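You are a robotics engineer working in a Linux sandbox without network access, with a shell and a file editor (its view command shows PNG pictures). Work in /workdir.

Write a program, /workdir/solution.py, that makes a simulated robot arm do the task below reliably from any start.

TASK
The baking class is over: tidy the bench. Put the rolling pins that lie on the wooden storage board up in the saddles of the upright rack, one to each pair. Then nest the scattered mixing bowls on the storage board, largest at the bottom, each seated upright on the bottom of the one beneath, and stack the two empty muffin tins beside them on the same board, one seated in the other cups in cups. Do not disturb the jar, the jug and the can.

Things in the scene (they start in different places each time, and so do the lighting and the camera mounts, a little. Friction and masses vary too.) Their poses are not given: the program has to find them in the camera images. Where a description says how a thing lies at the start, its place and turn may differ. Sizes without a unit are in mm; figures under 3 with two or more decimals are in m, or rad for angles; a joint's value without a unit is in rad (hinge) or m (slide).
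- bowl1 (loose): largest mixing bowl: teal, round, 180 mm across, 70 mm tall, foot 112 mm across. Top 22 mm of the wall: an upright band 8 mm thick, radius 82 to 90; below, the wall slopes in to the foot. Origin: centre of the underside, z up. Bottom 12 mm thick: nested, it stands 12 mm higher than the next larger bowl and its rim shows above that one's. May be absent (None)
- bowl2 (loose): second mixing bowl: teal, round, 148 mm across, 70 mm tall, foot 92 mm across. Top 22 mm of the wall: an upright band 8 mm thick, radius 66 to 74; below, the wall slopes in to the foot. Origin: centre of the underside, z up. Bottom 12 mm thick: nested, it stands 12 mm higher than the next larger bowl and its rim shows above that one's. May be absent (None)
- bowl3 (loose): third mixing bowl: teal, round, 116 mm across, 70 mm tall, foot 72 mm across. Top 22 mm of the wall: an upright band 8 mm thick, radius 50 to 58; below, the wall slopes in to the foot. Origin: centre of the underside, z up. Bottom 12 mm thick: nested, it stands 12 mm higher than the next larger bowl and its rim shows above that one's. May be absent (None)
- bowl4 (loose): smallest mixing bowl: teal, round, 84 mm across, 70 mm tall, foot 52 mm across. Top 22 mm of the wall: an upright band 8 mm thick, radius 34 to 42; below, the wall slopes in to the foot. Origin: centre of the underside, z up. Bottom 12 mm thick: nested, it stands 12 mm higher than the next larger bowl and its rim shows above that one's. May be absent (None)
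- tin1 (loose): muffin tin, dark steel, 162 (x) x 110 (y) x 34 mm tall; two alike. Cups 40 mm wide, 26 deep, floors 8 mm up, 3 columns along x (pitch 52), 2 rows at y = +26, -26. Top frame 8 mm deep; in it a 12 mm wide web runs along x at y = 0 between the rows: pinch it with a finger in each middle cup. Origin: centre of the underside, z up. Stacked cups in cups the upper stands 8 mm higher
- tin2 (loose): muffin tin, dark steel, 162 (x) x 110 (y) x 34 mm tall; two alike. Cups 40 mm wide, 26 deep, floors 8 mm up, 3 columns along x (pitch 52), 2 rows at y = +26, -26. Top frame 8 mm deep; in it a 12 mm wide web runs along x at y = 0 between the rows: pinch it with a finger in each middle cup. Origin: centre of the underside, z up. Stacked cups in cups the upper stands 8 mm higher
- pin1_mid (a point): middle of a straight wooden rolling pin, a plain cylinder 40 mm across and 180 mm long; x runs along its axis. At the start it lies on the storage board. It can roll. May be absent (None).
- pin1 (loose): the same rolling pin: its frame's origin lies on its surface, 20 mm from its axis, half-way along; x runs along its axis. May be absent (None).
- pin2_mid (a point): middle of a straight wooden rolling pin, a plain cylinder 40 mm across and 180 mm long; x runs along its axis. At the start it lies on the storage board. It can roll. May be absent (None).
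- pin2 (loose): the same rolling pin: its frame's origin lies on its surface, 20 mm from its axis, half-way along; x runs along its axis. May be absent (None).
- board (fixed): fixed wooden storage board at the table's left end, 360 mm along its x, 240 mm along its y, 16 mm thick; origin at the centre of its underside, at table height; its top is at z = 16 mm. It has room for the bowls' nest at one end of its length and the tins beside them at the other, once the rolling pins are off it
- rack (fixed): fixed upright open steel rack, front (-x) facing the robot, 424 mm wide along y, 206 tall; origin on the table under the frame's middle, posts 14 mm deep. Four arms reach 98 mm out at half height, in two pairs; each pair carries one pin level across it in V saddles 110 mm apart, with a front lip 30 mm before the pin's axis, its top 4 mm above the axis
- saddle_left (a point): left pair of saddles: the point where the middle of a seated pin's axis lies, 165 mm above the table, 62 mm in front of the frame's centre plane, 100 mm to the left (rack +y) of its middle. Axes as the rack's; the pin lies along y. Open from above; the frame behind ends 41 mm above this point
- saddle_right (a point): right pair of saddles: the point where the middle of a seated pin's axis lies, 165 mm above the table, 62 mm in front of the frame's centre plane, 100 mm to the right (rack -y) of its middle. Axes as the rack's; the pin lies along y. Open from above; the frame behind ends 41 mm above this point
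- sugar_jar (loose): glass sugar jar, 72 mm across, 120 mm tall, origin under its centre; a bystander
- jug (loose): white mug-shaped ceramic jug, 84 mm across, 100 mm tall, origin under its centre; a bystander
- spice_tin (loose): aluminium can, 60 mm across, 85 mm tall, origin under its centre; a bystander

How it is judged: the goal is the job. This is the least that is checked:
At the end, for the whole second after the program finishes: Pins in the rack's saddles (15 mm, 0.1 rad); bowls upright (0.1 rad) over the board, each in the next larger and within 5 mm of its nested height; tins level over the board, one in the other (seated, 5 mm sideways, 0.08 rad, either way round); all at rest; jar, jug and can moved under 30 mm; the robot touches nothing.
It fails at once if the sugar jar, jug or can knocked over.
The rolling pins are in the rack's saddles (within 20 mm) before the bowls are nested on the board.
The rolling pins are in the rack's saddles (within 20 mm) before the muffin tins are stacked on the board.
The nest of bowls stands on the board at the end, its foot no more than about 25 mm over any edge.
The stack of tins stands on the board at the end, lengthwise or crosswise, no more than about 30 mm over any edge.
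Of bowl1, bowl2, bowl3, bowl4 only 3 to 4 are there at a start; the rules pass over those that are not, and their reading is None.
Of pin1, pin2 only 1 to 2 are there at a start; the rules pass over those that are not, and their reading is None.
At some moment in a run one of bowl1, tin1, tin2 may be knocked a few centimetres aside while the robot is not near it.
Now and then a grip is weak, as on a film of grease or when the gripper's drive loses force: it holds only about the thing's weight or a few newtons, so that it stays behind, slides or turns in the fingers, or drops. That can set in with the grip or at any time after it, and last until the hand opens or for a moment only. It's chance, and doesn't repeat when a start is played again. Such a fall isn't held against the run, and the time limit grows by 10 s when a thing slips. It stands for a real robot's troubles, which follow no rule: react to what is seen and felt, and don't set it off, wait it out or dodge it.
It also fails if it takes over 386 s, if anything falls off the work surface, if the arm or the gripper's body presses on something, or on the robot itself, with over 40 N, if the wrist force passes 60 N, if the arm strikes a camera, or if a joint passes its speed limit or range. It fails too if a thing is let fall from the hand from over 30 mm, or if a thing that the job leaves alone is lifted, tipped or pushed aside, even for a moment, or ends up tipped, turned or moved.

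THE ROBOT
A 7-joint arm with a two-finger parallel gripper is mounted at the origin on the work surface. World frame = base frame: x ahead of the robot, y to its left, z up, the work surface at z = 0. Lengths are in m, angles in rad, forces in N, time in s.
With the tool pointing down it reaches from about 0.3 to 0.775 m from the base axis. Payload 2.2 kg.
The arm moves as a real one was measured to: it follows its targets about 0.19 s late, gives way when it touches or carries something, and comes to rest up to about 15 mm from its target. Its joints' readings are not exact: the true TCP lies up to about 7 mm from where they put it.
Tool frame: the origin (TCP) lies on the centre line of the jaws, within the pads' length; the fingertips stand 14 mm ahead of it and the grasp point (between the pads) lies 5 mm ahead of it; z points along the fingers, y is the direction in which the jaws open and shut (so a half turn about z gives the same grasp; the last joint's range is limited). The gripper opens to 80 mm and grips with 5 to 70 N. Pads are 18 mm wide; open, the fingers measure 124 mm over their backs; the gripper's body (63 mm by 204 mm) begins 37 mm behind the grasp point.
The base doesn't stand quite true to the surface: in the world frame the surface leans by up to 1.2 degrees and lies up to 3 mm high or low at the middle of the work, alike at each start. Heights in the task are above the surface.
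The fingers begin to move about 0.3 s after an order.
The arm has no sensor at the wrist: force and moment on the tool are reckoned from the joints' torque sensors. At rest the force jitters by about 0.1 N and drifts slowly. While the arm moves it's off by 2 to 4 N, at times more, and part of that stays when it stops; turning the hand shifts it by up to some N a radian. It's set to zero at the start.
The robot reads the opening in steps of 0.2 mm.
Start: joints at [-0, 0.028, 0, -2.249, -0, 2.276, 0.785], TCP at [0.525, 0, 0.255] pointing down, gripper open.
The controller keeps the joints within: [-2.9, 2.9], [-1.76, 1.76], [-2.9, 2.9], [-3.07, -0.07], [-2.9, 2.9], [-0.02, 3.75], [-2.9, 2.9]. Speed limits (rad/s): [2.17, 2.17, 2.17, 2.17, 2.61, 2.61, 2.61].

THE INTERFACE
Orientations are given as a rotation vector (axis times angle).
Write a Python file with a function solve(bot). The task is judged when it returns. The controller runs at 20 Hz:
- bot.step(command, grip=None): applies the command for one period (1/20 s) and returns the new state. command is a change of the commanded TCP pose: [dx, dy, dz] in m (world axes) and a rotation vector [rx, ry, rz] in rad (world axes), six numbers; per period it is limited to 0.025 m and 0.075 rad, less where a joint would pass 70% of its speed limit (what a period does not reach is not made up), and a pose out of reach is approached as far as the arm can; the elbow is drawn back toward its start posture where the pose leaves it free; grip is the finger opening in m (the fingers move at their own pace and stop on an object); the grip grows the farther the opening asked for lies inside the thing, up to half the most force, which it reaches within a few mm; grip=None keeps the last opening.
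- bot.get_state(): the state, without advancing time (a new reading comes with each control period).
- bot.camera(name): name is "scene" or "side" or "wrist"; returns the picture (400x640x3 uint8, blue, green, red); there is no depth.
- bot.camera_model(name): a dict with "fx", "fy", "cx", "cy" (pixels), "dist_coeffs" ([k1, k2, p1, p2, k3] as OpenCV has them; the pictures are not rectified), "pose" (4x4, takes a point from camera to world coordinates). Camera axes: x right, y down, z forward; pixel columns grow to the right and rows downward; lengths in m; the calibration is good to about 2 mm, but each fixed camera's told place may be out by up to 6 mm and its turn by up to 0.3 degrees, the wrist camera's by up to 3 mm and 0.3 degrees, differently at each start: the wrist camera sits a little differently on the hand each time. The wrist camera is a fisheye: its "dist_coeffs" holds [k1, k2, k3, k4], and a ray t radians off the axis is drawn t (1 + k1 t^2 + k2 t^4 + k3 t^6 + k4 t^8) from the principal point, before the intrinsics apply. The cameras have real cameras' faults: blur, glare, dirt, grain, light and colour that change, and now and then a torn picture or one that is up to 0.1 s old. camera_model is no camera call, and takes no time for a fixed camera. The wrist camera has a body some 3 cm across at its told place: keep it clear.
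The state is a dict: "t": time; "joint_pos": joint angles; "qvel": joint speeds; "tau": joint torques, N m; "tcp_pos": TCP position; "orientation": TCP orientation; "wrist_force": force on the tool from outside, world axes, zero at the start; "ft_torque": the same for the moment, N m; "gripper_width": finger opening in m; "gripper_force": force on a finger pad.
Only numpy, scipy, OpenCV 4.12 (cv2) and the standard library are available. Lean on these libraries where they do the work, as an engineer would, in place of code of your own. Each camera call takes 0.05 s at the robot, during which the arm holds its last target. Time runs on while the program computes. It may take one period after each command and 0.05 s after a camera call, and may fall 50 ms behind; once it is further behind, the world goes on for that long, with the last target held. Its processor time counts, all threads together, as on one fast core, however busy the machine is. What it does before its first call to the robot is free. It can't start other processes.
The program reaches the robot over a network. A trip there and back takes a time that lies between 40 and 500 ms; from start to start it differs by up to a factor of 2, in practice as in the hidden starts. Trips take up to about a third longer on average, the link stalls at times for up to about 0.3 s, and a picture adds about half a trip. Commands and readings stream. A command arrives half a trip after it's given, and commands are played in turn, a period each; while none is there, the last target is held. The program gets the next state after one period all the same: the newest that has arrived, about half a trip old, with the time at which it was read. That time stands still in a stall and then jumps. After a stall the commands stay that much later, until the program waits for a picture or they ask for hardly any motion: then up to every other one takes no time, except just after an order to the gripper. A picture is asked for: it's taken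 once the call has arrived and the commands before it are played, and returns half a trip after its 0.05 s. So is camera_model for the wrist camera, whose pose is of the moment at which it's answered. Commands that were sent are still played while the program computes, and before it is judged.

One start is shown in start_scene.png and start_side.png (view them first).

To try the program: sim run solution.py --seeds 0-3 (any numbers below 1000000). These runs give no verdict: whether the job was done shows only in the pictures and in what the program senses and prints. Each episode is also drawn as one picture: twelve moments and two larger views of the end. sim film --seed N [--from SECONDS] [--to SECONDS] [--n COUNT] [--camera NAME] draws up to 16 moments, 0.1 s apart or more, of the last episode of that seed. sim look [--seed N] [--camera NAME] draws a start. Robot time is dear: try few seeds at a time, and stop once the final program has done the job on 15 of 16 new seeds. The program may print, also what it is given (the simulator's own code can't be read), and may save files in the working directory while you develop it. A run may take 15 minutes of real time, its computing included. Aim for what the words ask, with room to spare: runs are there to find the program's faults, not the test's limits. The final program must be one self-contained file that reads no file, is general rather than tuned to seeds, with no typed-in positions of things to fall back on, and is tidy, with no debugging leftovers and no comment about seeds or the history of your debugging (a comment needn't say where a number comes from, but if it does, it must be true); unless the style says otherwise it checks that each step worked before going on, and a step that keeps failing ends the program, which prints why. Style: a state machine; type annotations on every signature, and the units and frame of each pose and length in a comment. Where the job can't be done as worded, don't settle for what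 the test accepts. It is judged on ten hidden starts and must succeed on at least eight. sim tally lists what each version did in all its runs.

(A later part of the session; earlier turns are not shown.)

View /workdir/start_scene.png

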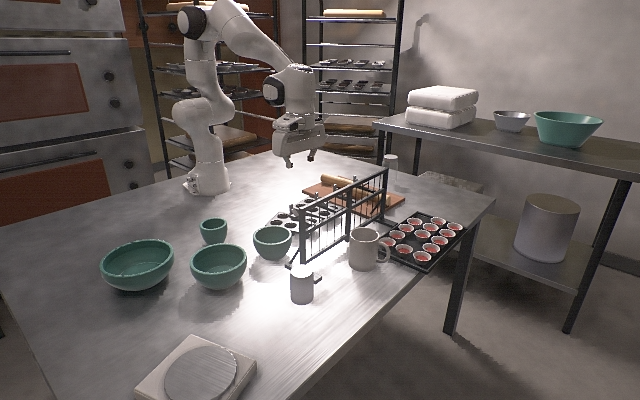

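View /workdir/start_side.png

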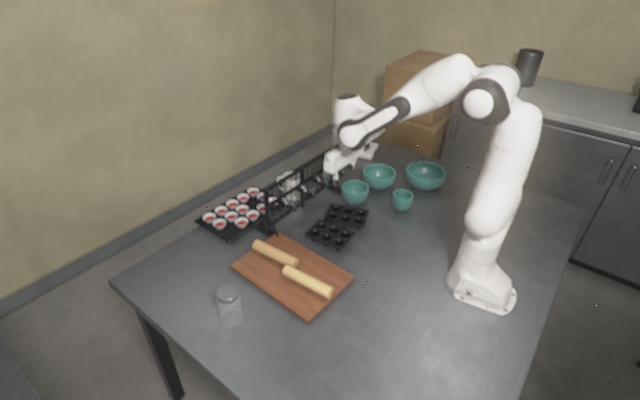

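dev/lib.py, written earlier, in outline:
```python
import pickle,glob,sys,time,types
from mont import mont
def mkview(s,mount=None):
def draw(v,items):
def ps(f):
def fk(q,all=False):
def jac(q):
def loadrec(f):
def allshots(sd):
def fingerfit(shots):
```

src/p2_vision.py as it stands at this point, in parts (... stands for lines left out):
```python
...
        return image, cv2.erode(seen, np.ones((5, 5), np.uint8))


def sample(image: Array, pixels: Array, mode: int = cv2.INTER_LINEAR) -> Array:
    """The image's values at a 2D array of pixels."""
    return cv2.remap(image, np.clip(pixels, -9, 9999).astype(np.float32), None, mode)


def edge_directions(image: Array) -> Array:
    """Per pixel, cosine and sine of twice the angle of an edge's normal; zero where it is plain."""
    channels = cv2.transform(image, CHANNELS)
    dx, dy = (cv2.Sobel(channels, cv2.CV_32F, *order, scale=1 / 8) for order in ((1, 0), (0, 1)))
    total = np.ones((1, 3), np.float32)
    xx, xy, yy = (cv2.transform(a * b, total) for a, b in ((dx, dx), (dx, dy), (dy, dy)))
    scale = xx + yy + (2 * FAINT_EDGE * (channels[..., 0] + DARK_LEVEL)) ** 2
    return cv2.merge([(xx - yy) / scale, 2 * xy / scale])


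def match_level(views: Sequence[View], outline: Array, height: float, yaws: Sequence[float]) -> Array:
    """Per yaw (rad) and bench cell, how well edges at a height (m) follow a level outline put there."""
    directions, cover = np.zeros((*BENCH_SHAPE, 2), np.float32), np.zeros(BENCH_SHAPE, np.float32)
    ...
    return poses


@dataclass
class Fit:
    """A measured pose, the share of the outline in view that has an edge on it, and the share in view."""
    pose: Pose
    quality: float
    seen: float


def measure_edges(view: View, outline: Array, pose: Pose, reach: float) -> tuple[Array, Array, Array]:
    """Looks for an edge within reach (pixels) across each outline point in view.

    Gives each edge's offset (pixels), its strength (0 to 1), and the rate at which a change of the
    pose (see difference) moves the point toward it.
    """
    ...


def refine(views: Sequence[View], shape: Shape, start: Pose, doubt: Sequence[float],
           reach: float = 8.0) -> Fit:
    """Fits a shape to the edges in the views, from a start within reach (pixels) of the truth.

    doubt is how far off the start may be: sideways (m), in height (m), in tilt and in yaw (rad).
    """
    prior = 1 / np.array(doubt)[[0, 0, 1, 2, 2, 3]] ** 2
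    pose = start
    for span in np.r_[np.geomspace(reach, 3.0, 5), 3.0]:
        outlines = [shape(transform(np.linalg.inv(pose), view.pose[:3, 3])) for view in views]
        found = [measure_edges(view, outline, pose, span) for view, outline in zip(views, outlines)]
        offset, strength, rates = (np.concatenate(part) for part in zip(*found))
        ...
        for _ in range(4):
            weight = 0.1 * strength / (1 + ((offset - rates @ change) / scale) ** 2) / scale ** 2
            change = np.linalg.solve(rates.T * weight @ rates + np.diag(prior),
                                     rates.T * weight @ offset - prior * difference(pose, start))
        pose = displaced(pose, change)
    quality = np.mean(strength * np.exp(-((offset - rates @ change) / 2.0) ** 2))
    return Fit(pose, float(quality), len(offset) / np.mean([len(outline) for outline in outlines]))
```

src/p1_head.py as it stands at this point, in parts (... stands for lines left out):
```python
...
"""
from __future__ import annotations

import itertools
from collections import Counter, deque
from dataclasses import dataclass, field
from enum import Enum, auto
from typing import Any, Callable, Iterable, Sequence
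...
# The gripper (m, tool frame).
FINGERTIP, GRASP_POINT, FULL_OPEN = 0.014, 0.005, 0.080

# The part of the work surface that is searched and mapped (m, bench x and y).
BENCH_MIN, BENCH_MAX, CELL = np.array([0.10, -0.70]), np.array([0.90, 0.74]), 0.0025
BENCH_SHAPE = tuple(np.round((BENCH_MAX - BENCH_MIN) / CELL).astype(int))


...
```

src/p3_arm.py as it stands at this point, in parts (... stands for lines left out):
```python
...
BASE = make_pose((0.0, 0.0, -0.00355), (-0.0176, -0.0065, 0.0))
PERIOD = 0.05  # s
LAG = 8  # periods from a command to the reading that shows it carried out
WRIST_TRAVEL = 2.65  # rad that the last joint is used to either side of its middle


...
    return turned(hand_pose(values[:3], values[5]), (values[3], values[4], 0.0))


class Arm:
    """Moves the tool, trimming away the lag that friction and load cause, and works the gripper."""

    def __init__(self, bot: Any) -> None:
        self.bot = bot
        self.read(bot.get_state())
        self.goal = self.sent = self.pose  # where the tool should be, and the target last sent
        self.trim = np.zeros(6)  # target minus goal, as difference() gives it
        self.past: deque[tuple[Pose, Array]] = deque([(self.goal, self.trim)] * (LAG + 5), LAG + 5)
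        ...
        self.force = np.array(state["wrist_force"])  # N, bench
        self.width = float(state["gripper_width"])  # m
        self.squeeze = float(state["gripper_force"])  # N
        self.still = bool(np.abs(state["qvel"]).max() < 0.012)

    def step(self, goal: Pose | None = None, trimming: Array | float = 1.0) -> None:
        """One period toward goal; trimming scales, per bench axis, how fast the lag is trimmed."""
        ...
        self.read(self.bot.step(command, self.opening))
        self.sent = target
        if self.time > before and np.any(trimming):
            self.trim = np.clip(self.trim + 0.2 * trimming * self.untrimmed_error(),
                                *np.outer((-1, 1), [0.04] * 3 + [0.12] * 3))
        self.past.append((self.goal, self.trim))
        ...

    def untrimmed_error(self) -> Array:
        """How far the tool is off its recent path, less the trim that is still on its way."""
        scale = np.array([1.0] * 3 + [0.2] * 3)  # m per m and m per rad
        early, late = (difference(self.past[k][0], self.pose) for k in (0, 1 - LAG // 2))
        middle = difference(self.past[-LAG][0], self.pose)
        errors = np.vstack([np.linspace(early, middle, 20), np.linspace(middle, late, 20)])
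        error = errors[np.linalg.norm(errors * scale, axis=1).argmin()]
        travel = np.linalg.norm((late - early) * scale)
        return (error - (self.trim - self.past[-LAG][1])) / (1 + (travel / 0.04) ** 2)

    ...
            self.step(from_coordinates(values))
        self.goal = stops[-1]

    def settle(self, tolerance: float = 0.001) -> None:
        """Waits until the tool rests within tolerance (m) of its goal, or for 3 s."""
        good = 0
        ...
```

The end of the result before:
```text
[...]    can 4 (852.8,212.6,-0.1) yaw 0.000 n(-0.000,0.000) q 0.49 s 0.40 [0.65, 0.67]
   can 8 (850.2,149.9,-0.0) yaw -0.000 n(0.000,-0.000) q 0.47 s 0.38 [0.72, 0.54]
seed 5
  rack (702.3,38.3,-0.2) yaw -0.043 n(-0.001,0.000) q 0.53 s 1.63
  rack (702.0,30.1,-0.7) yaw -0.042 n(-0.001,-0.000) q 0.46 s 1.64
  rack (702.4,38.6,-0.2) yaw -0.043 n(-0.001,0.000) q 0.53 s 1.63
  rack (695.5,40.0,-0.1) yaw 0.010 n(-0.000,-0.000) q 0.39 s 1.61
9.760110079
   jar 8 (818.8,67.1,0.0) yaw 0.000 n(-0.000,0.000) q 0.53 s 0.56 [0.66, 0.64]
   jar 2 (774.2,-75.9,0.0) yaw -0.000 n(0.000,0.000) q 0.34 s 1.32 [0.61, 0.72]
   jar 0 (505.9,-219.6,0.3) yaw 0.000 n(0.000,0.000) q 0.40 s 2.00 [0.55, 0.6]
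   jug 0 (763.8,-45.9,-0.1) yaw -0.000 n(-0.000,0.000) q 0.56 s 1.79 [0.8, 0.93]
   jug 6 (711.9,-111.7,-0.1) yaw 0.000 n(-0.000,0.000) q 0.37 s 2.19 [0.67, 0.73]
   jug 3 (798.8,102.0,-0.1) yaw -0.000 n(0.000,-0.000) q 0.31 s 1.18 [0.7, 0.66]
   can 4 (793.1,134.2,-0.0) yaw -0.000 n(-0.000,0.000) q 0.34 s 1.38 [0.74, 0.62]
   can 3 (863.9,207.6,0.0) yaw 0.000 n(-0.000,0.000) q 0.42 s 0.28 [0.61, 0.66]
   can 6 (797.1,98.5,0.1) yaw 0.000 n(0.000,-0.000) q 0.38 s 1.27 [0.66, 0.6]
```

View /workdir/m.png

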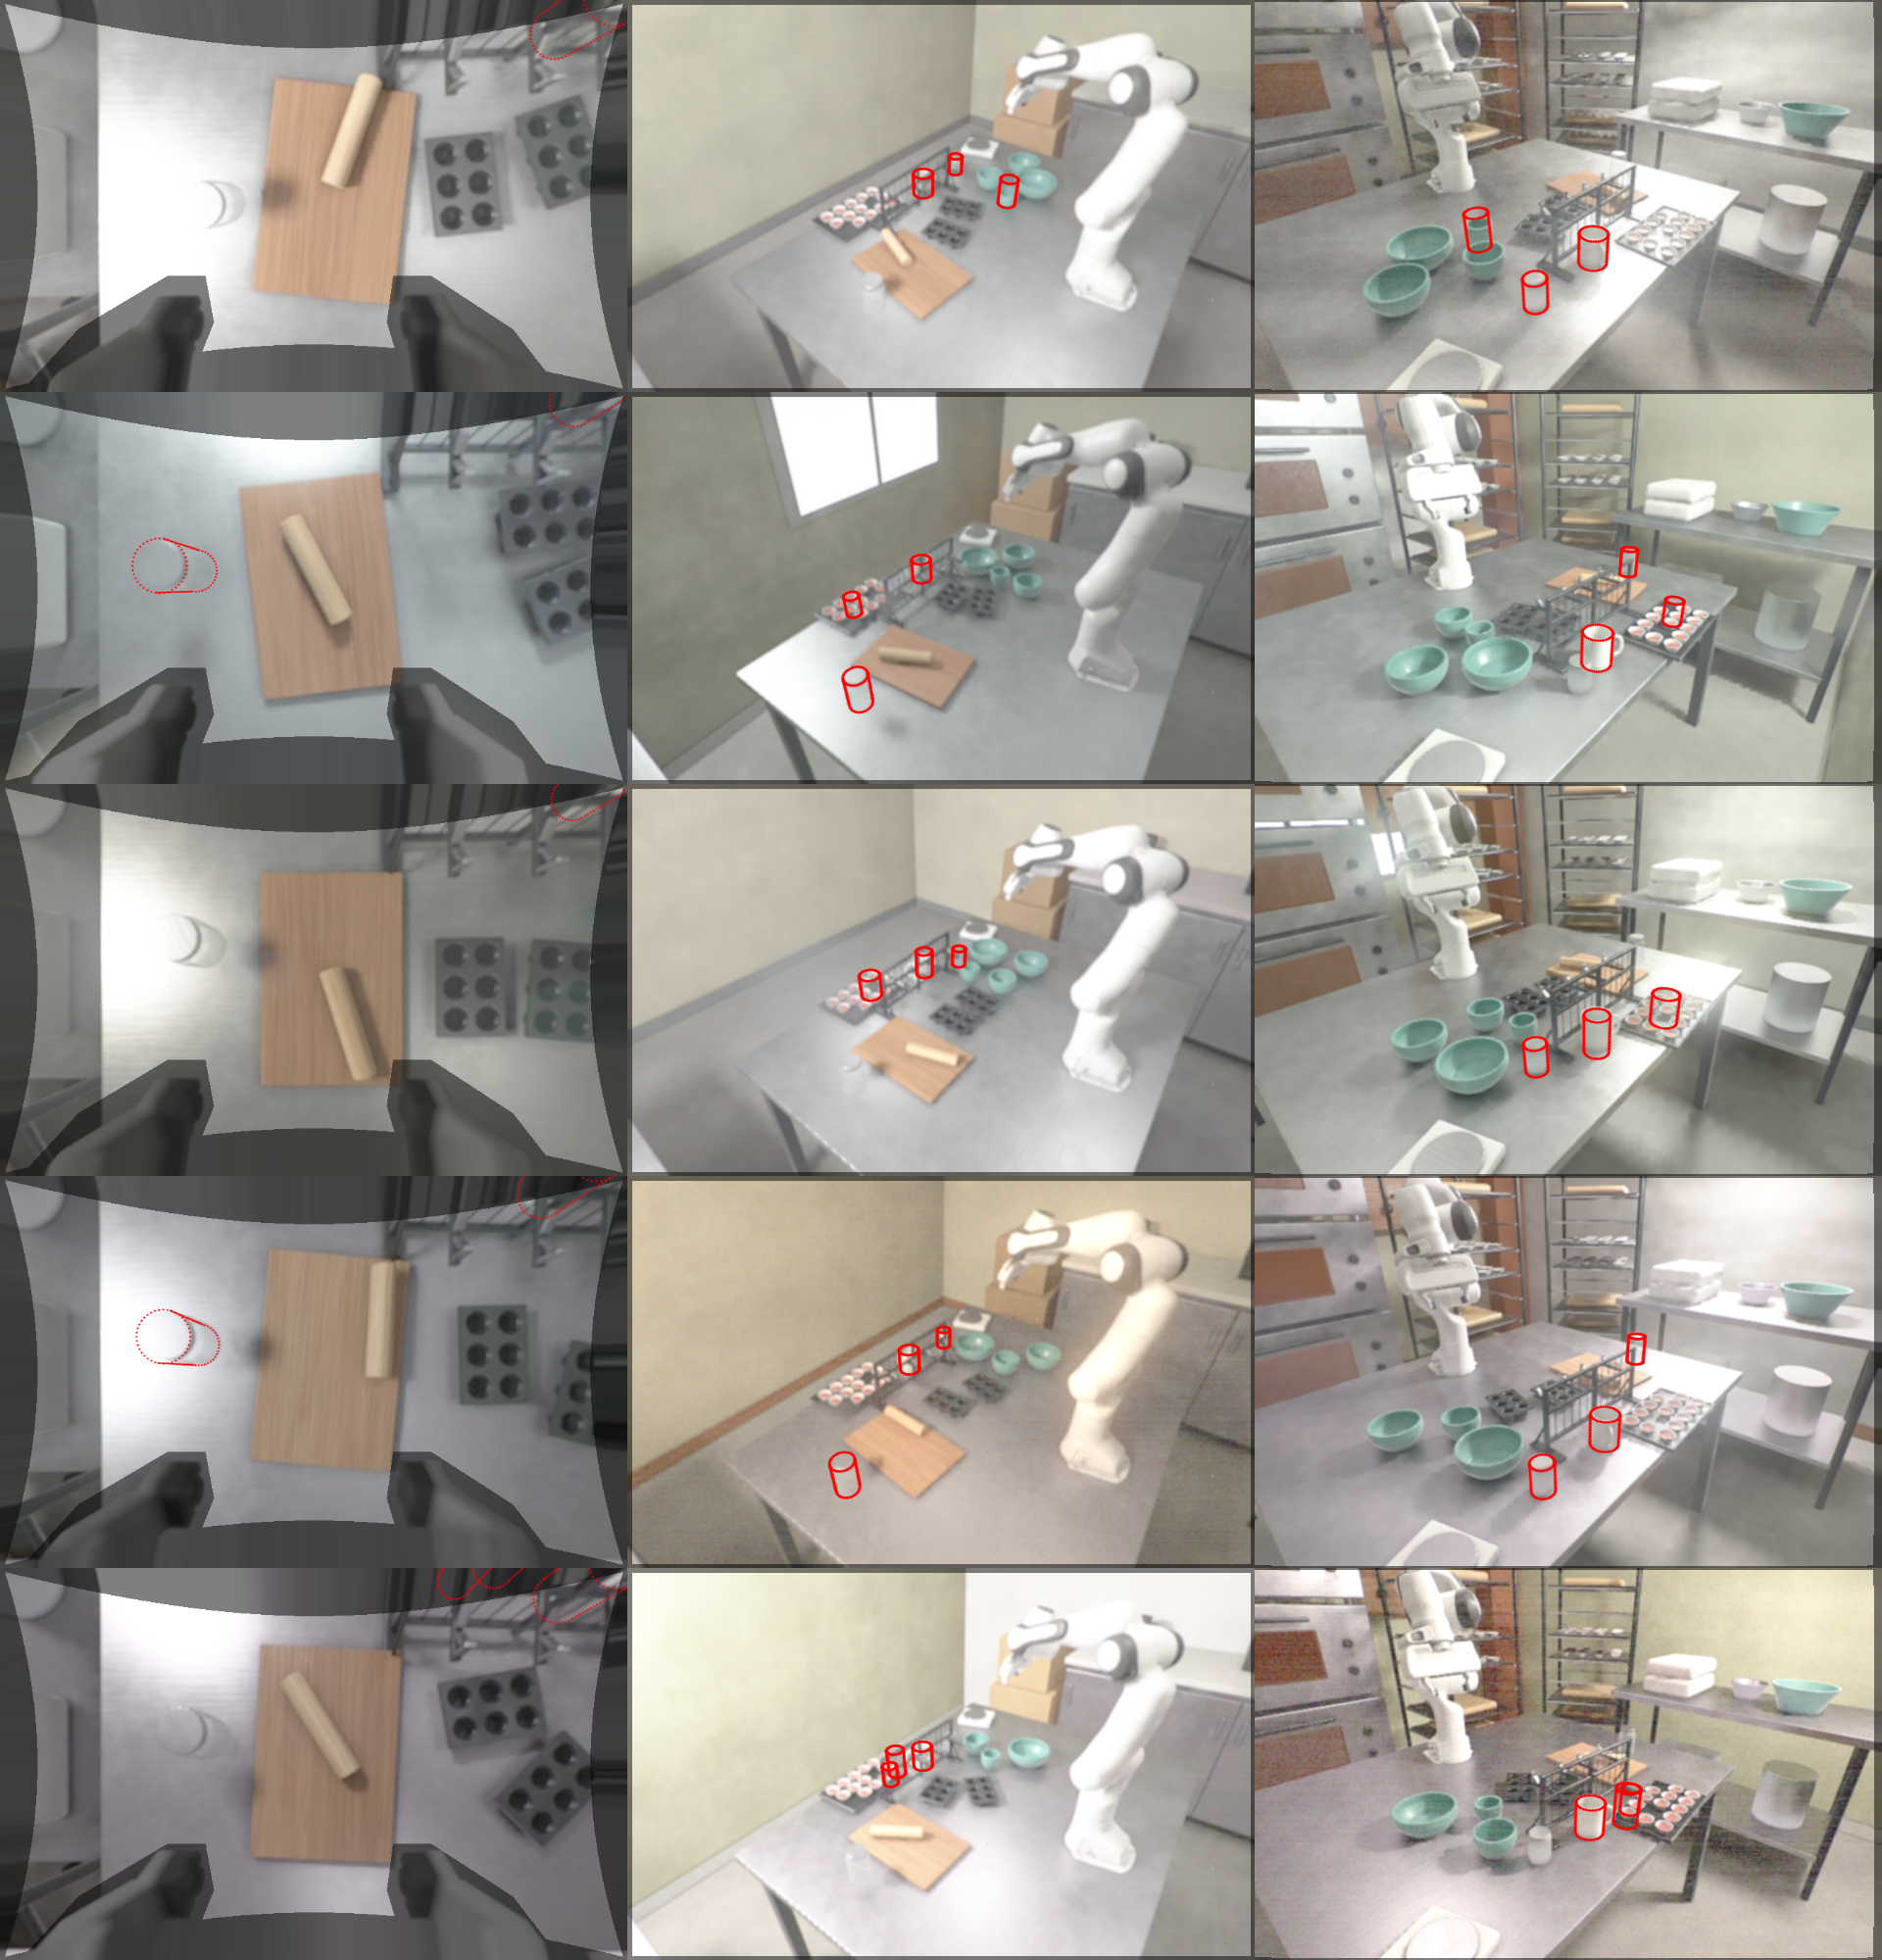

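```bash
cd /workdir; python3 - <<'E'
s=open('src/p2_vision.py').read()
a=s.index('def match_level(');b=s.index('@dataclass\nclass Fit')
s=s[:a]+'''def search(views: Sequence[View], outline: Array, lift: float, yaws: Sequence[float], where: Array,
           count: int = 3, apart: float = 0.015) -> list[Pose]:
    """Likely poses of an outline of level edges whose origin is lift (m) above the surface.

    Gives the best count places, at least apart (m) from each other, in the cells marked by where.
    """
    left, top, width, depth = cv2.boundingRect(where.astype(np.uint8))
    if not width:
        return []
    cells = np.round([transform(flat_pose((0, 0, 0), yaw), outline[:, :3])[:, :2] / CELL
                      for yaw in yaws]).astype(int)
    half = np.abs(cells).max(axis=(0, 1))
    scores = np.zeros((len(yaws), depth, width), np.float32)
    for z in set(outline[:, 2]):
        maps = [view.from_above(lift + z, np.array([top, left]) - half, 2 * half + (depth, width))
                for view in views]
        directions = (sum(edge_directions(image) * seen for image, seen in maps)
                      / np.maximum(sum(seen for _, seen in maps), 1))
        directions = ndimage.gaussian_filter(directions, 0.8)
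        level = outline[:, 2] == z
        heading = np.arctan2(outline[level, 4], outline[level, 3])
        for score, yaw, drawn in zip(scores, yaws, cells):
            template = np.zeros(2 * half + 1, np.complex64)
            template[tuple((half - drawn[level]).T)] = np.exp(2j * (heading + yaw))
            score += signal.fftconvolve(directions, template, "valid").real
    best = scores.max(axis=0) * where[top:top + depth, left:left + width]
    poses = []
    while len(poses) < count and best.max() > 0:
        row, column = np.unravel_index(best.argmax(), best.shape)
        poses.append(flat_pose((*CELLS[top + row, left + column], lift), yaws[scores[:, row, column].argmax()]))
        cv2.circle(best, (int(column), int(row)), int(apart / CELL), 0, -1)
    return poses


'''+s[b:]
a=s.index('    def hide(');b=s.index('def sample(')
s=s[:a]+'''    def without(self, bodies: Iterable[Array]) -> View:
        """The view less the parts that convex bodies (points in m, bench) stand in the way of."""
        view = copy.copy(self)
        view.usable = self.usable.copy()
        for points in bodies:
            hull = cv2.convexHull(np.clip(self.project(points), -5000, 5000).astype(np.int32))
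            cv2.fillConvexPoly(view.usable, hull, 0)
            cv2.polylines(view.usable, [hull], True, 0, 5)
        return view

    def from_above(self, height: float, first: Sequence[int] = (0, 0),
                   size: Sequence[int] = CELLS.shape[:2]) -> tuple[Array, Array]:
        """A block of the bench's cells as it looks at a height (m), and which cells are seen."""
        corner = np.r_[BENCH_MIN + CELL * np.array(first), height]
        basis = np.array([(0, CELL, 0), (CELL, 0, 0), corner - self.pose[:3, 3]])
        homography = self.matrix @ self.pose[:3, :3].T @ basis.T
        image, seen = (cv2.warpPerspective(source, homography, (int(size[1]), int(size[0])),
                                           flags=cv2.INTER_LINEAR | cv2.WARP_INVERSE_MAP)
                       for source in (self.image, self.usable))
        return image, cv2.erode(seen, np.ones((3, 3), np.uint8))

    def colour(self, points: Array) -> Array:
        """Median blue, green and red of those points (m, bench) that are in view; else grey."""
        pixels = self.project(points)
        values = sample(self.image, pixels[None])[0, self.shows(pixels)]
        return np.median(values, axis=0) + 1 if len(values) > 5 else np.ones(3)


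'''+s[b:]
s=s.replace('''    """Per pixel, cosine and sine of twice the angle of an edge's normal; zero where it is plain."""''','''    """Per pixel, a complex number at twice the angle of an edge's normal; zero where it is plain."""''')
s=s.replace("    return cv2.merge([(xx - yy) / scale, 2 * xy / scale])","    return (xx - yy + 2j * xy) / scale")
s=s.replace('''    quality: float
    seen: float
''','''    quality: float
    seen: float

    @property
    def merit(self) -> float:
        """Quality, marked down when little of the outline is in view."""
        return self.quality * min(1.0, self.seen) ** 0.3
''')
s=s.replace('''           reach: float = 8.0) -> Fit:''','''           reach: float = 8.0, pivot: Sequence[float] = (0.0, 0.0, 0.0)) -> Fit:''')
s=s.replace('''    doubt is how far off the start may be: sideways (m), in height (m), in tilt and in yaw (rad).
''','''    doubt is how far off the start may be at the pivot (m, own frame): sideways (m), in height (m),
    in tilt and in yaw (rad).
''')
s=s.replace('''    pose = start
    for span''','''    pose = anchor = start @ make_pose(pivot)
    for span''').replace('''[shape(transform(np.linalg.inv(pose), view.pose[:3, 3])) for view in views]''','''[shape(transform(np.linalg.inv(pose), view.pose[:3, 3]) + pivot) - np.r_[pivot, 0, 0, 0]
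                    for view in views]''').replace("difference(pose, start))","difference(pose, anchor))").replace("    return Fit(pose, float(quality), len(offset) / np.mean([len(outline) for outline in outlines]))","    seen = len(offset) / np.mean([len(outline) for outline in outlines])\n    return Fit(pose @ np.linalg.inv(make_pose(pivot)), float(quality), float(seen))")
open('src/p2_vision.py','w').write(s)
s=open('src/p1_head.py').read()
s=s.replace("import itertools","import copy\nimport itertools")
s=s.replace("BENCH_SHAPE = tuple(np.round((BENCH_MAX - BENCH_MIN) / CELL).astype(int))","CELLS = np.dstack(np.meshgrid(*(np.arange(a, b, CELL) for a, b in zip(BENCH_MIN, BENCH_MAX)), indexing=\"ij\"))")
s=s.replace("searched and mapped (m, bench x and y)","searched, as a grid of cells (m, bench x and y)")
open('src/p1_head.py','w').write(s)

s=open('src/p3_arm.py').read()
s=s.replace('''        self.read(bot.get_state())
''','''        self.trail: deque[tuple[float, Pose]] = deque(maxlen=4)  # the latest readings' times (s) and poses
        self.read(bot.get_state())
''').replace('''        self.still = bool(np.abs(state["qvel"]).max() < 0.012)
''','''        if not self.trail or self.time > self.trail[-1][0]:
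            self.trail.append((self.time, self.pose))

    @property
    def still(self) -> bool:
        """Whether the tool has all but stopped."""
        then, pose = self.trail[0]
        return size_of(difference(self.pose, pose)) <= 0.005 * (self.time - then)
''')
s=s.replace('''        scale = np.array([1.0] * 3 + [0.2] * 3)  # m per m and m per rad
''','').replace("np.linalg.norm(errors * scale, axis=1).argmin()","size_of(errors).argmin()").replace("np.linalg.norm((late - early) * scale)","size_of(late - early)").replace("0.2 * trimming","0.25 * trimming")
s=s.replace('''class Arm:''','''def size_of(change: Array) -> Array:
    """Size (m) of changes of pose, with a turn counted as the way of a point 0.15 m from the TCP."""
    return np.linalg.norm(change * np.repeat([1.0, 0.15], 3), axis=-1)


class Arm:''')
a=s.index('    def settle(')
s=s[:a]+'''    def settle(self, tolerance: float = 0.0015) -> None:
        """Waits until the tool rests within tolerance (m) of its goal, or for 4 s."""
        calm = 0
        for _ in range(80):
            near = size_of(difference(self.goal, self.pose)) < tolerance
            calm = calm + 1 if near else 0
            if calm > 3 and self.still:
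                return
            self.step(trimming=0.0 if near else 1.0)

    def wait(self, seconds: float) -> None:
        """Holds the target."""
        for _ in range(round(seconds / PERIOD)):
            self.step(trimming=0.0)

    def lower(self, distance: float, speed: float) -> bool:
        """Lowers the tool at speed (m/s) until it meets something or has gone distance (m) down."""
        floor = self.goal[2, 3] - distance
        recent = deque([self.force[2]] * 12, 12)
        start = self.force[2]
        while self.pose[2, 3] > floor:
            self.step(shifted(self.goal, (0, 0, -speed * PERIOD)), np.array([1, 1, 0, 1, 1, 1]))
            recent.append(self.force[2])
            pressed = min(recent[-1], recent[-2])
            if (pressed - np.median(list(recent)[:6]) > TOUCH or pressed - start > 2 * TOUCH
                    or self.pose[2, 3] - self.goal[2, 3] > 0.008 + 0.7 * speed):
                self.goal = shifted(self.goal, (0, 0, self.pose[2, 3] - self.goal[2, 3]))
                return True
        self.goal = shifted(self.goal, (0, 0, floor - self.goal[2, 3]))
        return False

    def set_fingers(self, opening: float) -> None:
        """Orders an opening (m) and waits until the fingers have reached it or press on something."""
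        closing, self.opening = opening < self.width, opening
        widths = deque([np.inf] * 4, 4)
        for _ in range(50):
            self.step(trimming=0.0)
            widths.append(self.width)
            stopped = max(widths) - min(widths) < 0.0005
            if stopped and (abs(self.width - opening) < 0.002 or (closing and self.squeeze > 15)):
                return


'''
s=s.replace("WRIST_TRAVEL =","TOUCH = 3.5  # N of sudden upward force that mean contact\nWRIST_TRAVEL =")
open('src/p3_arm.py','w').write(s)
E
cat > src/p4_world.py <<'E'
# ---------------------------------------------------------------- the things and the room between them

class Kind(Enum):
    PIN = auto()
    BOWL = auto()
    TIN = auto()


@dataclass(frozen=True)
class Block:
    """An obstacle: a rectangle with rounded corners, solid from its top down to the surface."""
    pose: Pose
    half: tuple[float, float]  # m, before rounding
    rounding: float  # m
    top: float  # m, bench

    def distance(self, points: Array) -> Array:
        """Horizontal distance (m) of points (m, bench) from the block; negative within it."""
        yaw = yaw_of(self.pose)
        x, y = points[..., 0] - self.pose[0, 3], points[..., 1] - self.pose[1, 3]
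        a = np.abs(x * np.cos(yaw) + y * np.sin(yaw)) - self.half[0]
        b = np.abs(y * np.cos(yaw) - x * np.sin(yaw)) - self.half[1]
        return np.hypot(np.maximum(a, 0), np.maximum(b, 0)) + np.minimum(np.maximum(a, b), 0) - self.rounding


@dataclass(eq=False)
class Thing:
    """A pin, bowl or tin, as last seen."""
    name: str
    kind: Kind
    pose: Pose
    radius: float = 0.0  # m, of a bowl
    done: bool = False

    @property
    def shape(self) -> Shape:
        """Its edges as seen from an eye."""
        return {Kind.PIN: pin_shape, Kind.TIN: tin_shape, Kind.BOWL: bowl_shape(self.radius)}[self.kind]

    @property
    def plan(self) -> tuple[Array, Array]:
        """Its outline from straight above, and the yaws (rad) at which that looks different."""
        if self.kind is Kind.PIN:
            return rectangle((PIN_HALF, PIN_RADIUS), 0.0), np.arange(0, np.pi, 0.06)
        above = self.shape(np.array([0.0, 0.0, 1.0]))
        return above, np.arange(0, np.pi, 0.08) if self.kind is Kind.TIN else np.zeros(1)

    @property
    def body(self) -> Array:
        """Points (m, own frame) that span its body."""
        if self.kind is Kind.PIN:
            return box_points((-PIN_HALF, -PIN_RADIUS, -PIN_RADIUS), (PIN_HALF, PIN_RADIUS, PIN_RADIUS), 0.02)
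        if self.kind is Kind.TIN:
            return np.vstack([rectangle(TIN_HALF, z)[::2, :3] for z in (0.0, TIN_HEIGHT)])
        levels = ((0.625 * self.radius, 0.0), (0.9 * self.radius, 0.024), (self.radius, BOWL_HEIGHT - BOWL_BAND),
                  (self.radius, BOWL_HEIGHT))
        return np.vstack([ring(radius, z, count=36)[:, :3] for radius, z in levels])

    @property
    def rest(self) -> float:
        """Height (m) of its origin above what it lies on."""
        return PIN_RADIUS if self.kind is Kind.PIN else 0.0

    @property
    def top(self) -> Array:
        """Middle (m, bench) of its top."""
        return transform(self.pose, (0, 0, {Kind.PIN: 0.0, Kind.BOWL: BOWL_HEIGHT, Kind.TIN: TIN_HEIGHT}[self.kind]))

    @property
    def block(self) -> Block:
        """The room it takes up."""
        half = {Kind.PIN: (PIN_HALF, PIN_RADIUS), Kind.BOWL: (0.0, 0.0), Kind.TIN: TIN_HALF}[self.kind]
        return Block(flat_pose(self.top, yaw_of(self.pose)), half, self.radius,
                     transform(self.pose, self.body)[:, 2].max())

    def at(self, pose: Pose) -> Thing:
        """The same thing at another pose."""
        return replace(self, pose=pose)


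@dataclass
class Scene:
    """What is known of the bench."""
    board: Pose
    rack: Pose
    things: list[Thing] = field(default_factory=list)
    bystanders: list[Block] = field(default_factory=list)

    def all_of(self, kind: Kind) -> list[Thing]:
        """The things of a kind; bowls come largest first."""
        return sorted((thing for thing in self.things if thing.kind is kind), key=lambda thing: -thing.radius)

    @property
    def board_block(self) -> Block:
        """The room the board takes up."""
        return Block(self.board, BOARD_HALF, 0.0, BOARD_HEIGHT)

    def blocks(self, *ignored: Thing) -> list[Block]:
        """All obstacles but the ignored things."""
        frame = Block(self.rack, (0.007, 0.212), 0.0, 0.206)
        arms = [Block(self.rack @ make_pose((-0.049, y, 0)), (0.049, 0.006), 0.0, 0.169) for y in ARM_YS]
        feet = [Block(self.rack @ make_pose((0, y, 0)), (0.060, 0.012), 0.0, 0.008) for y in (-0.205, 0.205)]
        return [self.board_block, frame, *arms, *feet, *self.bystanders,
                *(thing.block for thing in self.things if thing not in ignored)]

    def overhangs(self) -> list[Array]:
        """Bodies (points in m, bench) that may hide what lies on the surface: the rack and its pins."""
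        return ([transform(self.rack, box_points(low, high)) for low, high in RACK_BARS]
                + [transform(pin.pose, pin.body) for pin in self.all_of(Kind.PIN) if pin.done])

    def before_rack(self, points: Array) -> Array:
        """Which points (m, bench) are not behind the rack."""
        return Block(self.rack @ make_pose((0.5, 0, 0)), (0.5, 0.4), 0.0, 0.0).distance(points) > 0

    def support(self, pose: Pose) -> float:
        """Height (m) of the board or surface beneath a pose."""
        return BOARD_HEIGHT if self.board_block.distance(pose[:3, 3]) < 0 else 0.0


def finger_points(opening: float, margin: float = 0.0) -> list[Array]:
    """Per finger, points (m, tool frame) that span it at an opening (m), grown by a margin (m)."""
    x, inner = 0.010 + margin, opening / 2 - margin
    finger = np.vstack([box_points((-x, inner, -0.002), (x, opening / 2 + 0.015 + margin, FINGERTIP + margin), 0.012),
                        box_points((-x, inner, -0.032), (x, opening / 2 + 0.027 + margin, -0.018), 0.016)])
    return [finger, finger * (1, -1, 1)]


# The gripper's body, the camera on its bracket, and the wrist (points in m, tool frame).
HAND = np.vstack([box_points((-0.032, -0.102, -0.032), (0.032, 0.102, -0.032), 0.012),
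                  rectangle((0.032, 0.102), -0.098)[::2, :3],
                  box_points((0.045, -0.014, -0.060), (0.105, 0.026, -0.060), 0.012),
                  rectangle((0.030, 0.030), -0.105, (0.075, 0.0))[::2, :3],
                  *(ring(0.050, z, count=28)[:, :3] for z in (-0.100, -0.150, -0.200))])
REACH = (0.32, 0.75)  # m from the base axis within which the TCP is kept


def hand_points(opening: float) -> Array:
    """Points (m, tool frame) that span the whole hand at an opening (m)."""
    return np.vstack([HAND, *finger_points(opening)])


def clearance(points: Array, blocks: Iterable[Block]) -> float:
    """Least distance (m) from points (m, bench) to the blocks; negative if they overlap."""
    least = np.inf
    for block in blocks:
        beside, above = block.distance(points), points[:, 2] - block.top
        gaps = np.where((beside > 0) & (above > 0), np.hypot(beside, above), np.maximum(beside, above))
        least = min(least, gaps.min())
    return float(least)


def awkwardness(tool: Pose, points: Array, blocks: Sequence[Block], room: float = 0.03) -> float:
    """Cost of a tool pose: 0 when points (m, tool frame) have room (m) and it is in easy reach.

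    It is infinite when the pose is out of reach or too close to an obstacle.
    """
    radius = np.hypot(*tool[:2, 3])
    wrist = to_coordinates(tool)[5] - np.arctan2(tool[1, 3], tool[0, 3]) - np.pi / 4
    if not REACH[0] <= radius <= REACH[1] or abs(wrist) > WRIST_TRAVEL:
        return np.inf
    placed = transform(tool, points)
    gap = clearance(placed, blocks)
    if gap < 0.003 or placed[:, 2].min() < 0.003:
        return np.inf
    return 4 * max(0.0, 1 - gap / room) ** 2 + 10 * abs(radius - np.clip(radius, 0.38, 0.68))


def turn_between(a: Pose, b: Pose) -> float:
    """How far (rad) the hand has to turn from one tool pose to the other."""
    return float(abs(to_coordinates(a)[5] - to_coordinates(b)[5]))


def route(start: Pose, goal: Pose, points: Array, blocks: Sequence[Block], floor: float,
          margin: float) -> list[Pose]:
    """Tool poses from above start to above goal that keep points (m, tool frame) clear of the blocks.

    Of a few ways across the bench the lowest is taken, never with the TCP below floor (m). Blocks are
    passed at margin (m), except as far as start or goal lies closer to them.
    """
    first, last = to_coordinates(start), to_coordinates(goal)
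    span = last[:2] - first[:2]
    count = int(max(np.linalg.norm(span) / 0.015, abs(last[5] - first[5]) / 0.12)) + 3
    share = np.linspace(0, 1, count)
    straight = first + np.outer(share, last - first)
    offsets = np.array([points @ from_coordinates(values)[:3, :3].T for values in straight], np.float32)
    sideways = unit(np.array([-span[1], span[0]])) * min(1.0, np.linalg.norm(span) / 0.4)
    best, least = straight, np.inf
    for bow in (0.0, -0.06, 0.06, -0.12, 0.12):
        path = straight.copy()
        path[:, :2] += np.outer(bow * np.sqrt(np.sin(np.pi * share).clip(0)) * np.sin(np.pi * share) ** 2 ** -1, sideways) if False else np.outer(bow * np.sin(np.pi * share), sideways)
        way = np.r_[0, np.cumsum(size_of(np.diff(path * (1, 1, 0, 1, 1, 1), axis=0)))]
        placed = offsets[..., :2] + path[:, None, :2].astype(np.float32)
        needed = np.full(count, floor)
        needed[[0, -1]] = first[2], last[2]
        for block in blocks:
            rows = np.flatnonzero(block.distance(path) < 0.22)
            if len(rows):
                beside = block.distance(placed[rows])
                keep = np.full(count, margin)
                for end, gone in ((0, way), (-1, way[-1] - way)):
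                    low = offsets[end, :, 2] + path[end, 2] < block.top
                    if low.any():
                        keep = np.minimum(keep, block.distance(placed[end, low]).min() - 0.002 + 0.3 * gone)
                lift = np.where(beside < keep[rows, None], block.top + margin - offsets[rows, :, 2], 0).max(axis=1)
                needed[rows] = np.maximum(needed[rows], lift)
        path[:, 2] = np.max(needed - (np.abs(way - way[:, None]) - 0.015).clip(0), axis=1)
        radius = np.linalg.norm(path[:, :2], axis=1)
        cost = (np.trapezoid(path[:, 2] - floor + 0.05, way)
                + np.abs(radius - radius.clip(*REACH)).max() + 0.05 * np.abs(radius - radius.clip(0.36, 0.70)).mean())
        if cost < least:
            best, least = path, cost
    return [from_coordinates(values) for values in best]


E
python3 - <<'E'
s=open('/workdir/src/p4_world.py').read()
s=s.replace("np.outer(bow * np.sqrt(np.sin(np.pi * share).clip(0)) * np.sin(np.pi * share) ** 2 ** -1, sideways) if False else ","")
open('/workdir/src/p4_world.py','w').write(s)
s=open('/workdir/src/p1_head.py').read()
s=s.replace("import dataclass, field","import dataclass, field, replace")
open('/workdir/src/p1_head.py','w').write(s)
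E
cat > src/p5_find.py <<'E'
# ---------------------------------------------------------------- finding things

# Doubts for refine(): sideways (m), height (m), tilt (rad), yaw (rad).
LYING = (0.010, 0.001, 0.004, 0.1)
LOOSE = (0.010, 0.010, 0.1, 0.1)
GOOD_FIT = 0.5  # merit from which a fit is believed


def within(pose: Pose, distance: float) -> Array:
    """The cells within a distance (m) of a pose."""
    return np.linalg.norm(CELLS - pose[:2, 3], axis=2) < distance


def in_sight(views: Sequence[View], height: float) -> Array:
    """The cells that some view shows at a height (m)."""
    return np.any([view.from_above(height)[1] for view in views], axis=0)


def tealness(colour: Array) -> Array:
    """How far blue, green, red values lean toward the bowls' teal; grey gives 0."""
    return (colour[..., 1] - colour[..., 2]) / (colour[..., 1] + colour[..., 2] + DARK_LEVEL)


def find_fixture(name: str, views: Sequence[View], shape: Shape, plan: Array, where: Array) -> Pose:
    """Pose of the board or the rack, which face the robot more or less squarely."""
    starts = search(views, plan, 0.0, np.arange(-0.3, 0.31, 0.02), where, 3, 0.008)
    fits = [refine(views, shape, start, LYING, 7.0) for start in starts]
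    best = max(fits, key=lambda fit: fit.merit, default=None)
    if best is None or best.merit < 0.3:
        raise Setback(f"the {name} was not found")
    return flat_pose((*best.pose[:2, 3], 0.0), yaw_of(best.pose))


def has_its_colour(thing: Thing, views: Sequence[View], scene: Scene) -> bool:
    """Whether, in some view, the place of a thing has the colour that it should have."""
    if thing.kind is Kind.TIN:
        return True
    if thing.kind is Kind.BOWL:
        rim = transform(thing.pose, ring(0.7 * thing.radius, BOWL_HEIGHT)[:, :3])
        return any(tealness(view.colour(rim)) > 0.07 for view in views)
    back = transform(thing.pose, box_points((-0.08, -0.012, 0.0), (0.08, 0.012, 0.0), 0.008))
    wood = transform(scene.board, box_points((-0.17, -0.11, BOARD_HEIGHT), (0.17, 0.11, BOARD_HEIGHT), 0.02))
    on_board = scene.board_block.distance(thing.pose[:3, 3]) < 0.02
    for view in views:
        (b, g, r), (wood_b, wood_g, wood_r) = view.colour(back), view.colour(wood)
        yellower = (g - b) / (r - b + 1e-6) > (wood_g - wood_b) / (wood_r - wood_b + 1e-6) + 0.04
        if r > 1.15 * b and (yellower or not on_board):
            return True
    return False


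def levelled(thing: Thing, pose: Pose) -> Pose:
    """The pose, without the roll about its axis that a pin does not show."""
    if thing.kind is not Kind.PIN:
        return pose
    return flat_pose(pose[:3, 3], yaw_of(pose)) @ make_pose((0, 0, 0), (0, -np.arcsin(pose[2, 0]), 0))


def candidates(thing: Thing, views: Sequence[View], scene: Scene, where: Array, lifts: Sequence[float],
               doubt: Sequence[float], count: int = 4) -> list[Fit]:
    """Believable fits of a thing lying at one of the lifts (m) in the marked cells, the best first."""
    outline, yaws = thing.plan
    starts = [start for lift in lifts for start in search(views, outline, lift + thing.rest, yaws, where, count)]
    fits = [refine(views, thing.shape, start, doubt) for start in starts]
    fits = [replace(fit, pose=levelled(thing, fit.pose)) for fit in fits if fit.merit > GOOD_FIT]
    return sorted(fits, key=lambda fit: -fit.merit)


def coincide(a: Thing, b: Thing) -> bool:
    """Whether two things of a kind would lie in one another."""
    core = transform(a.pose, a.body * (0.9, 0.4, 1.0) if a.kind is Kind.PIN else a.body * 0.7)
    return bool(b.block.distance(core).min() < -0.002)


def find_all(template: Thing, views: Sequence[View], colour_views: Sequence[View], scene: Scene,
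             where: Array, lift: float, most: int) -> list[Thing]:
    """Up to most things like the template that lie at lift (m) in the marked cells."""
    found: list[Thing] = []
    for fit in candidates(template, views, scene, where, [lift], LYING, 6 * most - 3):
        thing = template.at(fit.pose)
        if has_its_colour(thing, colour_views, scene) and not any(coincide(thing, other) for other in found):
            found.append(thing)
    return found[:most]


def find_bystanders(views: Sequence[View], scene: Scene) -> list[Block]:
    """The jar, jug and can, as far as they stand where the hand may come; all else is known by now."""
    bodies = scene.overhangs() + [transform(thing.pose, thing.body) for thing in scene.things]
    views = [view.without(bodies) for view in views]
    room = np.min([block.distance(CELLS) for block in scene.blocks()], axis=0)
    where = (scene.before_rack(CELLS) & (room < 0.2) & (np.linalg.norm(CELLS, axis=2) > REACH[0]))
    found = []
    for radius, height in BYSTANDERS.values():
        outline = np.vstack([ring(radius, height), ring(radius, 0.0, count=36)])
        for start in search(views, outline, 0.0, [0.0], where & (room > radius - 0.005), 3, 0.04):
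            fit = refine(views, cylinder_shape(radius, height), start, (0.004, 0.001, 0.002, 0.001), 4.0)
            found.append((fit.merit, Block(fit.pose, (0.0, 0.0), radius + 0.005, height)))
    blocks: list[Block] = []
    for merit, block in sorted(found, key=lambda pair: -pair[0]):
        print("   byst", round(merit, 2), block.pose[:2, 3].round(3), block.top)
        if merit > 0.3 and all(spacing(block.pose, other.pose) > 0.05 for other in blocks):
            blocks.append(block)
    return blocks[:len(BYSTANDERS)]


def read_scene(right: View, middle: View, left: View, fixed: Sequence[View]) -> Scene:
    """Finds everything in three views from above, with the help of the fixed cameras' views."""
    bars = np.vstack([rectangle((high - low)[:2] / 2, high[2], (high + low)[:2] / 2)
                      for low, high in RACK_BARS if low[2] > 0.1 and high[2] - low[2] < 0.02])
    rack = find_fixture("rack", [middle, right], rack_shape, bars, in_sight([middle], 0.206))
    board = find_fixture("board", [left], board_shape, board_shape(np.zeros(3)), in_sight([left], 0.2))
    scene = Scene(board, rack)
    right, middle, left = (view.without(scene.overhangs()) for view in (right, middle, left))
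    on_board = scene.board_block.distance(CELLS)
    table = (on_board > 0.03) & scene.before_rack(CELLS)
    scene.things += find_all(Thing("pin", Kind.PIN, np.eye(4)), [left], [left, middle, *fixed], scene,
                             on_board < 0.0, BOARD_HEIGHT, 2)
    scene.things += find_all(Thing("tin", Kind.TIN, np.eye(4)), [middle], [middle], scene,
                             table & in_sight([middle], TIN_HEIGHT), 0.0, 2)
    for radius in BOWL_RADII:
        bowl = Thing(f"{2000 * radius:.0f} mm bowl", Kind.BOWL, np.eye(4), radius)
        scene.things += find_all(bowl, [right], [right], scene, table & in_sight([right], 0.0), 0.0, 1)
    scene.bystanders = find_bystanders([right, middle, left, *fixed], scene)
    return scene


E
sed -i 's/        for g in(-1,1): v.hide.*/        v=v.without(transform(T,f) for f in finger_points(2*w,.003))/' dev/lib.py
cat > dev/k.py <<'E'
from lib import *
for sd in range(6):
    V=calviews(sd);w=V['wrist'];print('seed',sd)
    t=time.process_time()
    sc=read_scene(w[1],w[2],w[3],[V['side'][1],V['scene'][1]])
    print(round(time.process_time()-t,2),'board',sc.board[:2,3],round(yaw_of(sc.board),3),'rack',sc.rack[:2,3],round(yaw_of(sc.rack),3))
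    for th in sc.things: print('  ',th.name,th.pose[:3,3],round(yaw_of(th.pose),2))
    for b in sc.bystanders: print('  B',b.pose[:2,3],b.top)
E
export OMP_NUM_THREADS=1 OPENBLAS_NUM_THREADS=1; python3 dev/k.py
```

```text
seed 0
   byst 0.5 [0.468 0.538] 0.12
   byst 0.41 [0.475 0.529] 0.085
   byst 0.38 [0.465 0.543] 0.1
   byst 0.3 [0.402 0.516] 0.12
   byst 0.28 [ 0.503 -0.373] 0.085
   byst 0.27 [0.359 0.574] 0.1
   byst 0.24 [ 0.721 -0.385] 0.12
   byst 0.23 [0.395 0.662] 0.085
   byst 0.22 [0.421 0.614] 0.1
3.43 board [0.488  0.3462] -0.112 rack [0.7137 0.0506] 0.024
   pin [0.5832 0.3197 0.0359] 2.79
   tin [ 0.5516 -0.0302 -0.    ] 0.33
   tin [ 0.4989  0.1356 -0.0002] 0.11
   180 mm bowl [ 0.3863 -0.3715 -0.0003] 0.0
   148 mm bowl [ 0.5095 -0.4975  0.0001] -0.0
   116 mm bowl [ 0.5698 -0.2847 -0.0002] -0.0
   84 mm bowl [ 0.4285 -0.1977 -0.0001] -0.0
  B [0.4681 0.5378] 0.12
seed 1
   byst 0.53 [0.515 0.579] 0.12
   byst 0.36 [0.535 0.559] 0.085
   byst 0.36 [ 0.514 -0.33 ] 0.1
   byst 0.27 [ 0.504 -0.335] 0.085
   byst 0.26 [ 0.765 -0.378] 0.085
   byst 0.26 [ 0.28  -0.154] 0.12
   byst 0.23 [ 0.737 -0.417] 0.1
   byst 0.22 [ 0.428 -0.361] 0.1
   byst 0.2 [ 0.571 -0.184] 0.12
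2.34 board [0.4838 0.3645] 0.11 rack [0.7055 0.0396] -0.009
   pin [0.5097 0.374  0.0359] 0.48
   tin [ 0.5942 -0.0148 -0.0001] 1.69
   tin [ 0.4656 -0.0626  0.    ] 1.94
   180 mm bowl [ 0.6377 -0.2953 -0.0002] -0.0
   148 mm bowl [ 0.5024 -0.4429 -0.0001] -0.0
   116 mm bowl [ 0.3562 -0.239  -0.0002] 0.0
   84 mm bowl [ 0.4877 -0.237  -0.    ] 0.0
  B [0.5147 0.5792] 0.12
  B [ 0.5139 -0.3303] 0.1
seed 2
   byst 0.61 [ 0.72  -0.238] 0.085
   byst 0.51 [0.538 0.576] 0.12
   byst 0.34 [ 0.696 -0.23 ] 0.1
   byst 0.28 [0.497 0.635] 0.1
   byst 0.28 [ 0.759 -0.43 ] 0.1
   byst 0.28 [ 0.52  -0.238] 0.085
   byst 0.28 [ 0.812 -0.423] 0.12
   byst 0.27 [ 0.727 -0.539] 0.085
   byst 0.23 [ 0.745 -0.396] 0.12
2.33 board [0.4826 0.3495] 0.003 rack [0.7151 0.0446] 0.014
   pin [0.4138 0.3243 0.0359] 0.32
   pin [0.5576 0.4448 0.036 ] 0.01
   tin [ 0.4632 -0.0305 -0.0001] 3.06
   tin [ 0.4695  0.1233 -0.0005] 0.02
   180 mm bowl [ 0.6218 -0.3688  0.0001] 0.0
   148 mm bowl [ 0.4094 -0.3974  0.    ] -0.0
   116 mm bowl [ 0.4402 -0.1903 -0.0002] 0.0
   84 mm bowl [ 0.5922 -0.1684 -0.0001] -0.0
  B [ 0.7201 -0.2381] 0.085
  B [0.5383 0.5762] 0.12
seed 3
   byst 0.6 [0.522 0.544] 0.12
   byst 0.42 [ 0.475 -0.111] 0.085
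   byst 0.4 [0.526 0.538] 0.085
   byst 0.32 [ 0.481 -0.129] 0.1
   byst 0.32 [ 0.48  -0.087] 0.12
   byst 0.3 [0.455 0.503] 0.12
   byst 0.27 [0.46  0.495] 0.085
   byst 0.15 [ 0.553 -0.06 ] 0.1
   byst 0.13 [0.617 0.148] 0.1
2.39 board [0.4946 0.3416] 0.035 rack [0.7096 0.0512] 0.036
   pin [0.4653 0.3328 0.0359] 2.73
   tin [0.4328 0.0236 0.0002] 3.01
   180 mm bowl [ 0.3366 -0.3513  0.    ] 0.0
   148 mm bowl [ 0.5147 -0.465   0.0002] -0.0
   116 mm bowl [ 0.5914 -0.2293  0.    ] 0.0
  B [0.5216 0.5439] 0.12
  B [ 0.4754 -0.1107] 0.085
  B [0.4547 0.5035] 0.12
seed 4
   byst 0.55 [0.523 0.579] 0.12
   byst 0.39 [ 0.846 -0.492] 0.12
   byst 0.39 [ 0.345 -0.406] 0.1
   byst 0.38 [ 0.37  -0.401] 0.085
   byst 0.35 [ 0.317 -0.408] 0.085
   byst 0.34 [ 0.384 -0.418] 0.12
   byst 0.31 [ 0.755 -0.365] 0.085
   byst 0.27 [ 0.744 -0.417] 0.1
   byst 0.21 [0.625 0.131] 0.1
2.35 board [0.4972 0.3515] -0.096 rack [0.7104 0.0386] -0.029
   pin [0.5592 0.2703 0.036 ] 3.09
   pin [0.5416 0.2348 0.0361] 3.09
   tin [0.5045 0.0839 0.0001] 0.02
   tin [ 0.4554 -0.114  -0.    ] 1.32
   180 mm bowl [ 0.6259 -0.3017 -0.0001] 0.0
   116 mm bowl [ 0.4428 -0.2701 -0.0001] 0.0
  B [0.5232 0.5787] 0.12
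  B [ 0.8463 -0.4922] 0.12
  B [ 0.3454 -0.4058] 0.1
seed 5
   byst 0.46 [0.53  0.563] 0.085
   byst 0.4 [0.506 0.538] 0.1
   byst 0.33 [0.716 0.357] 0.12
   byst 0.32 [0.308 0.578] 0.1
   byst 0.31 [ 0.769 -0.374] 0.085
   byst 0.3 [0.7   0.291] 0.085
   byst 0.29 [ 0.568 -0.365] 0.1
   byst 0.28 [ 0.567 -0.357] 0.12
   byst 0.26 [ 0.734 -0.395] 0.12
3.31 board [0.4939 0.3595] -0.047 rack [0.7025 0.0382] -0.043
   pin [0.5385 0.3688 0.0358] 0.56
   pin [0.572  0.4508 0.036 ] 3.1
   tin [ 0.4358 -0.0126 -0.0001] 2.36
   tin [0.5688 0.0868 0.    ] 1.75
   180 mm bowl [ 0.3919 -0.3504 -0.0002] -0.0
   116 mm bowl [ 0.6321 -0.2885  0.0001] -0.0
   84 mm bowl [ 0.5063 -0.2119 -0.0001] 0.0
  B [0.53  0.563] 0.085
  B [0.7161 0.3565] 0.12
  B [0.3083 0.5775] 0.1
```

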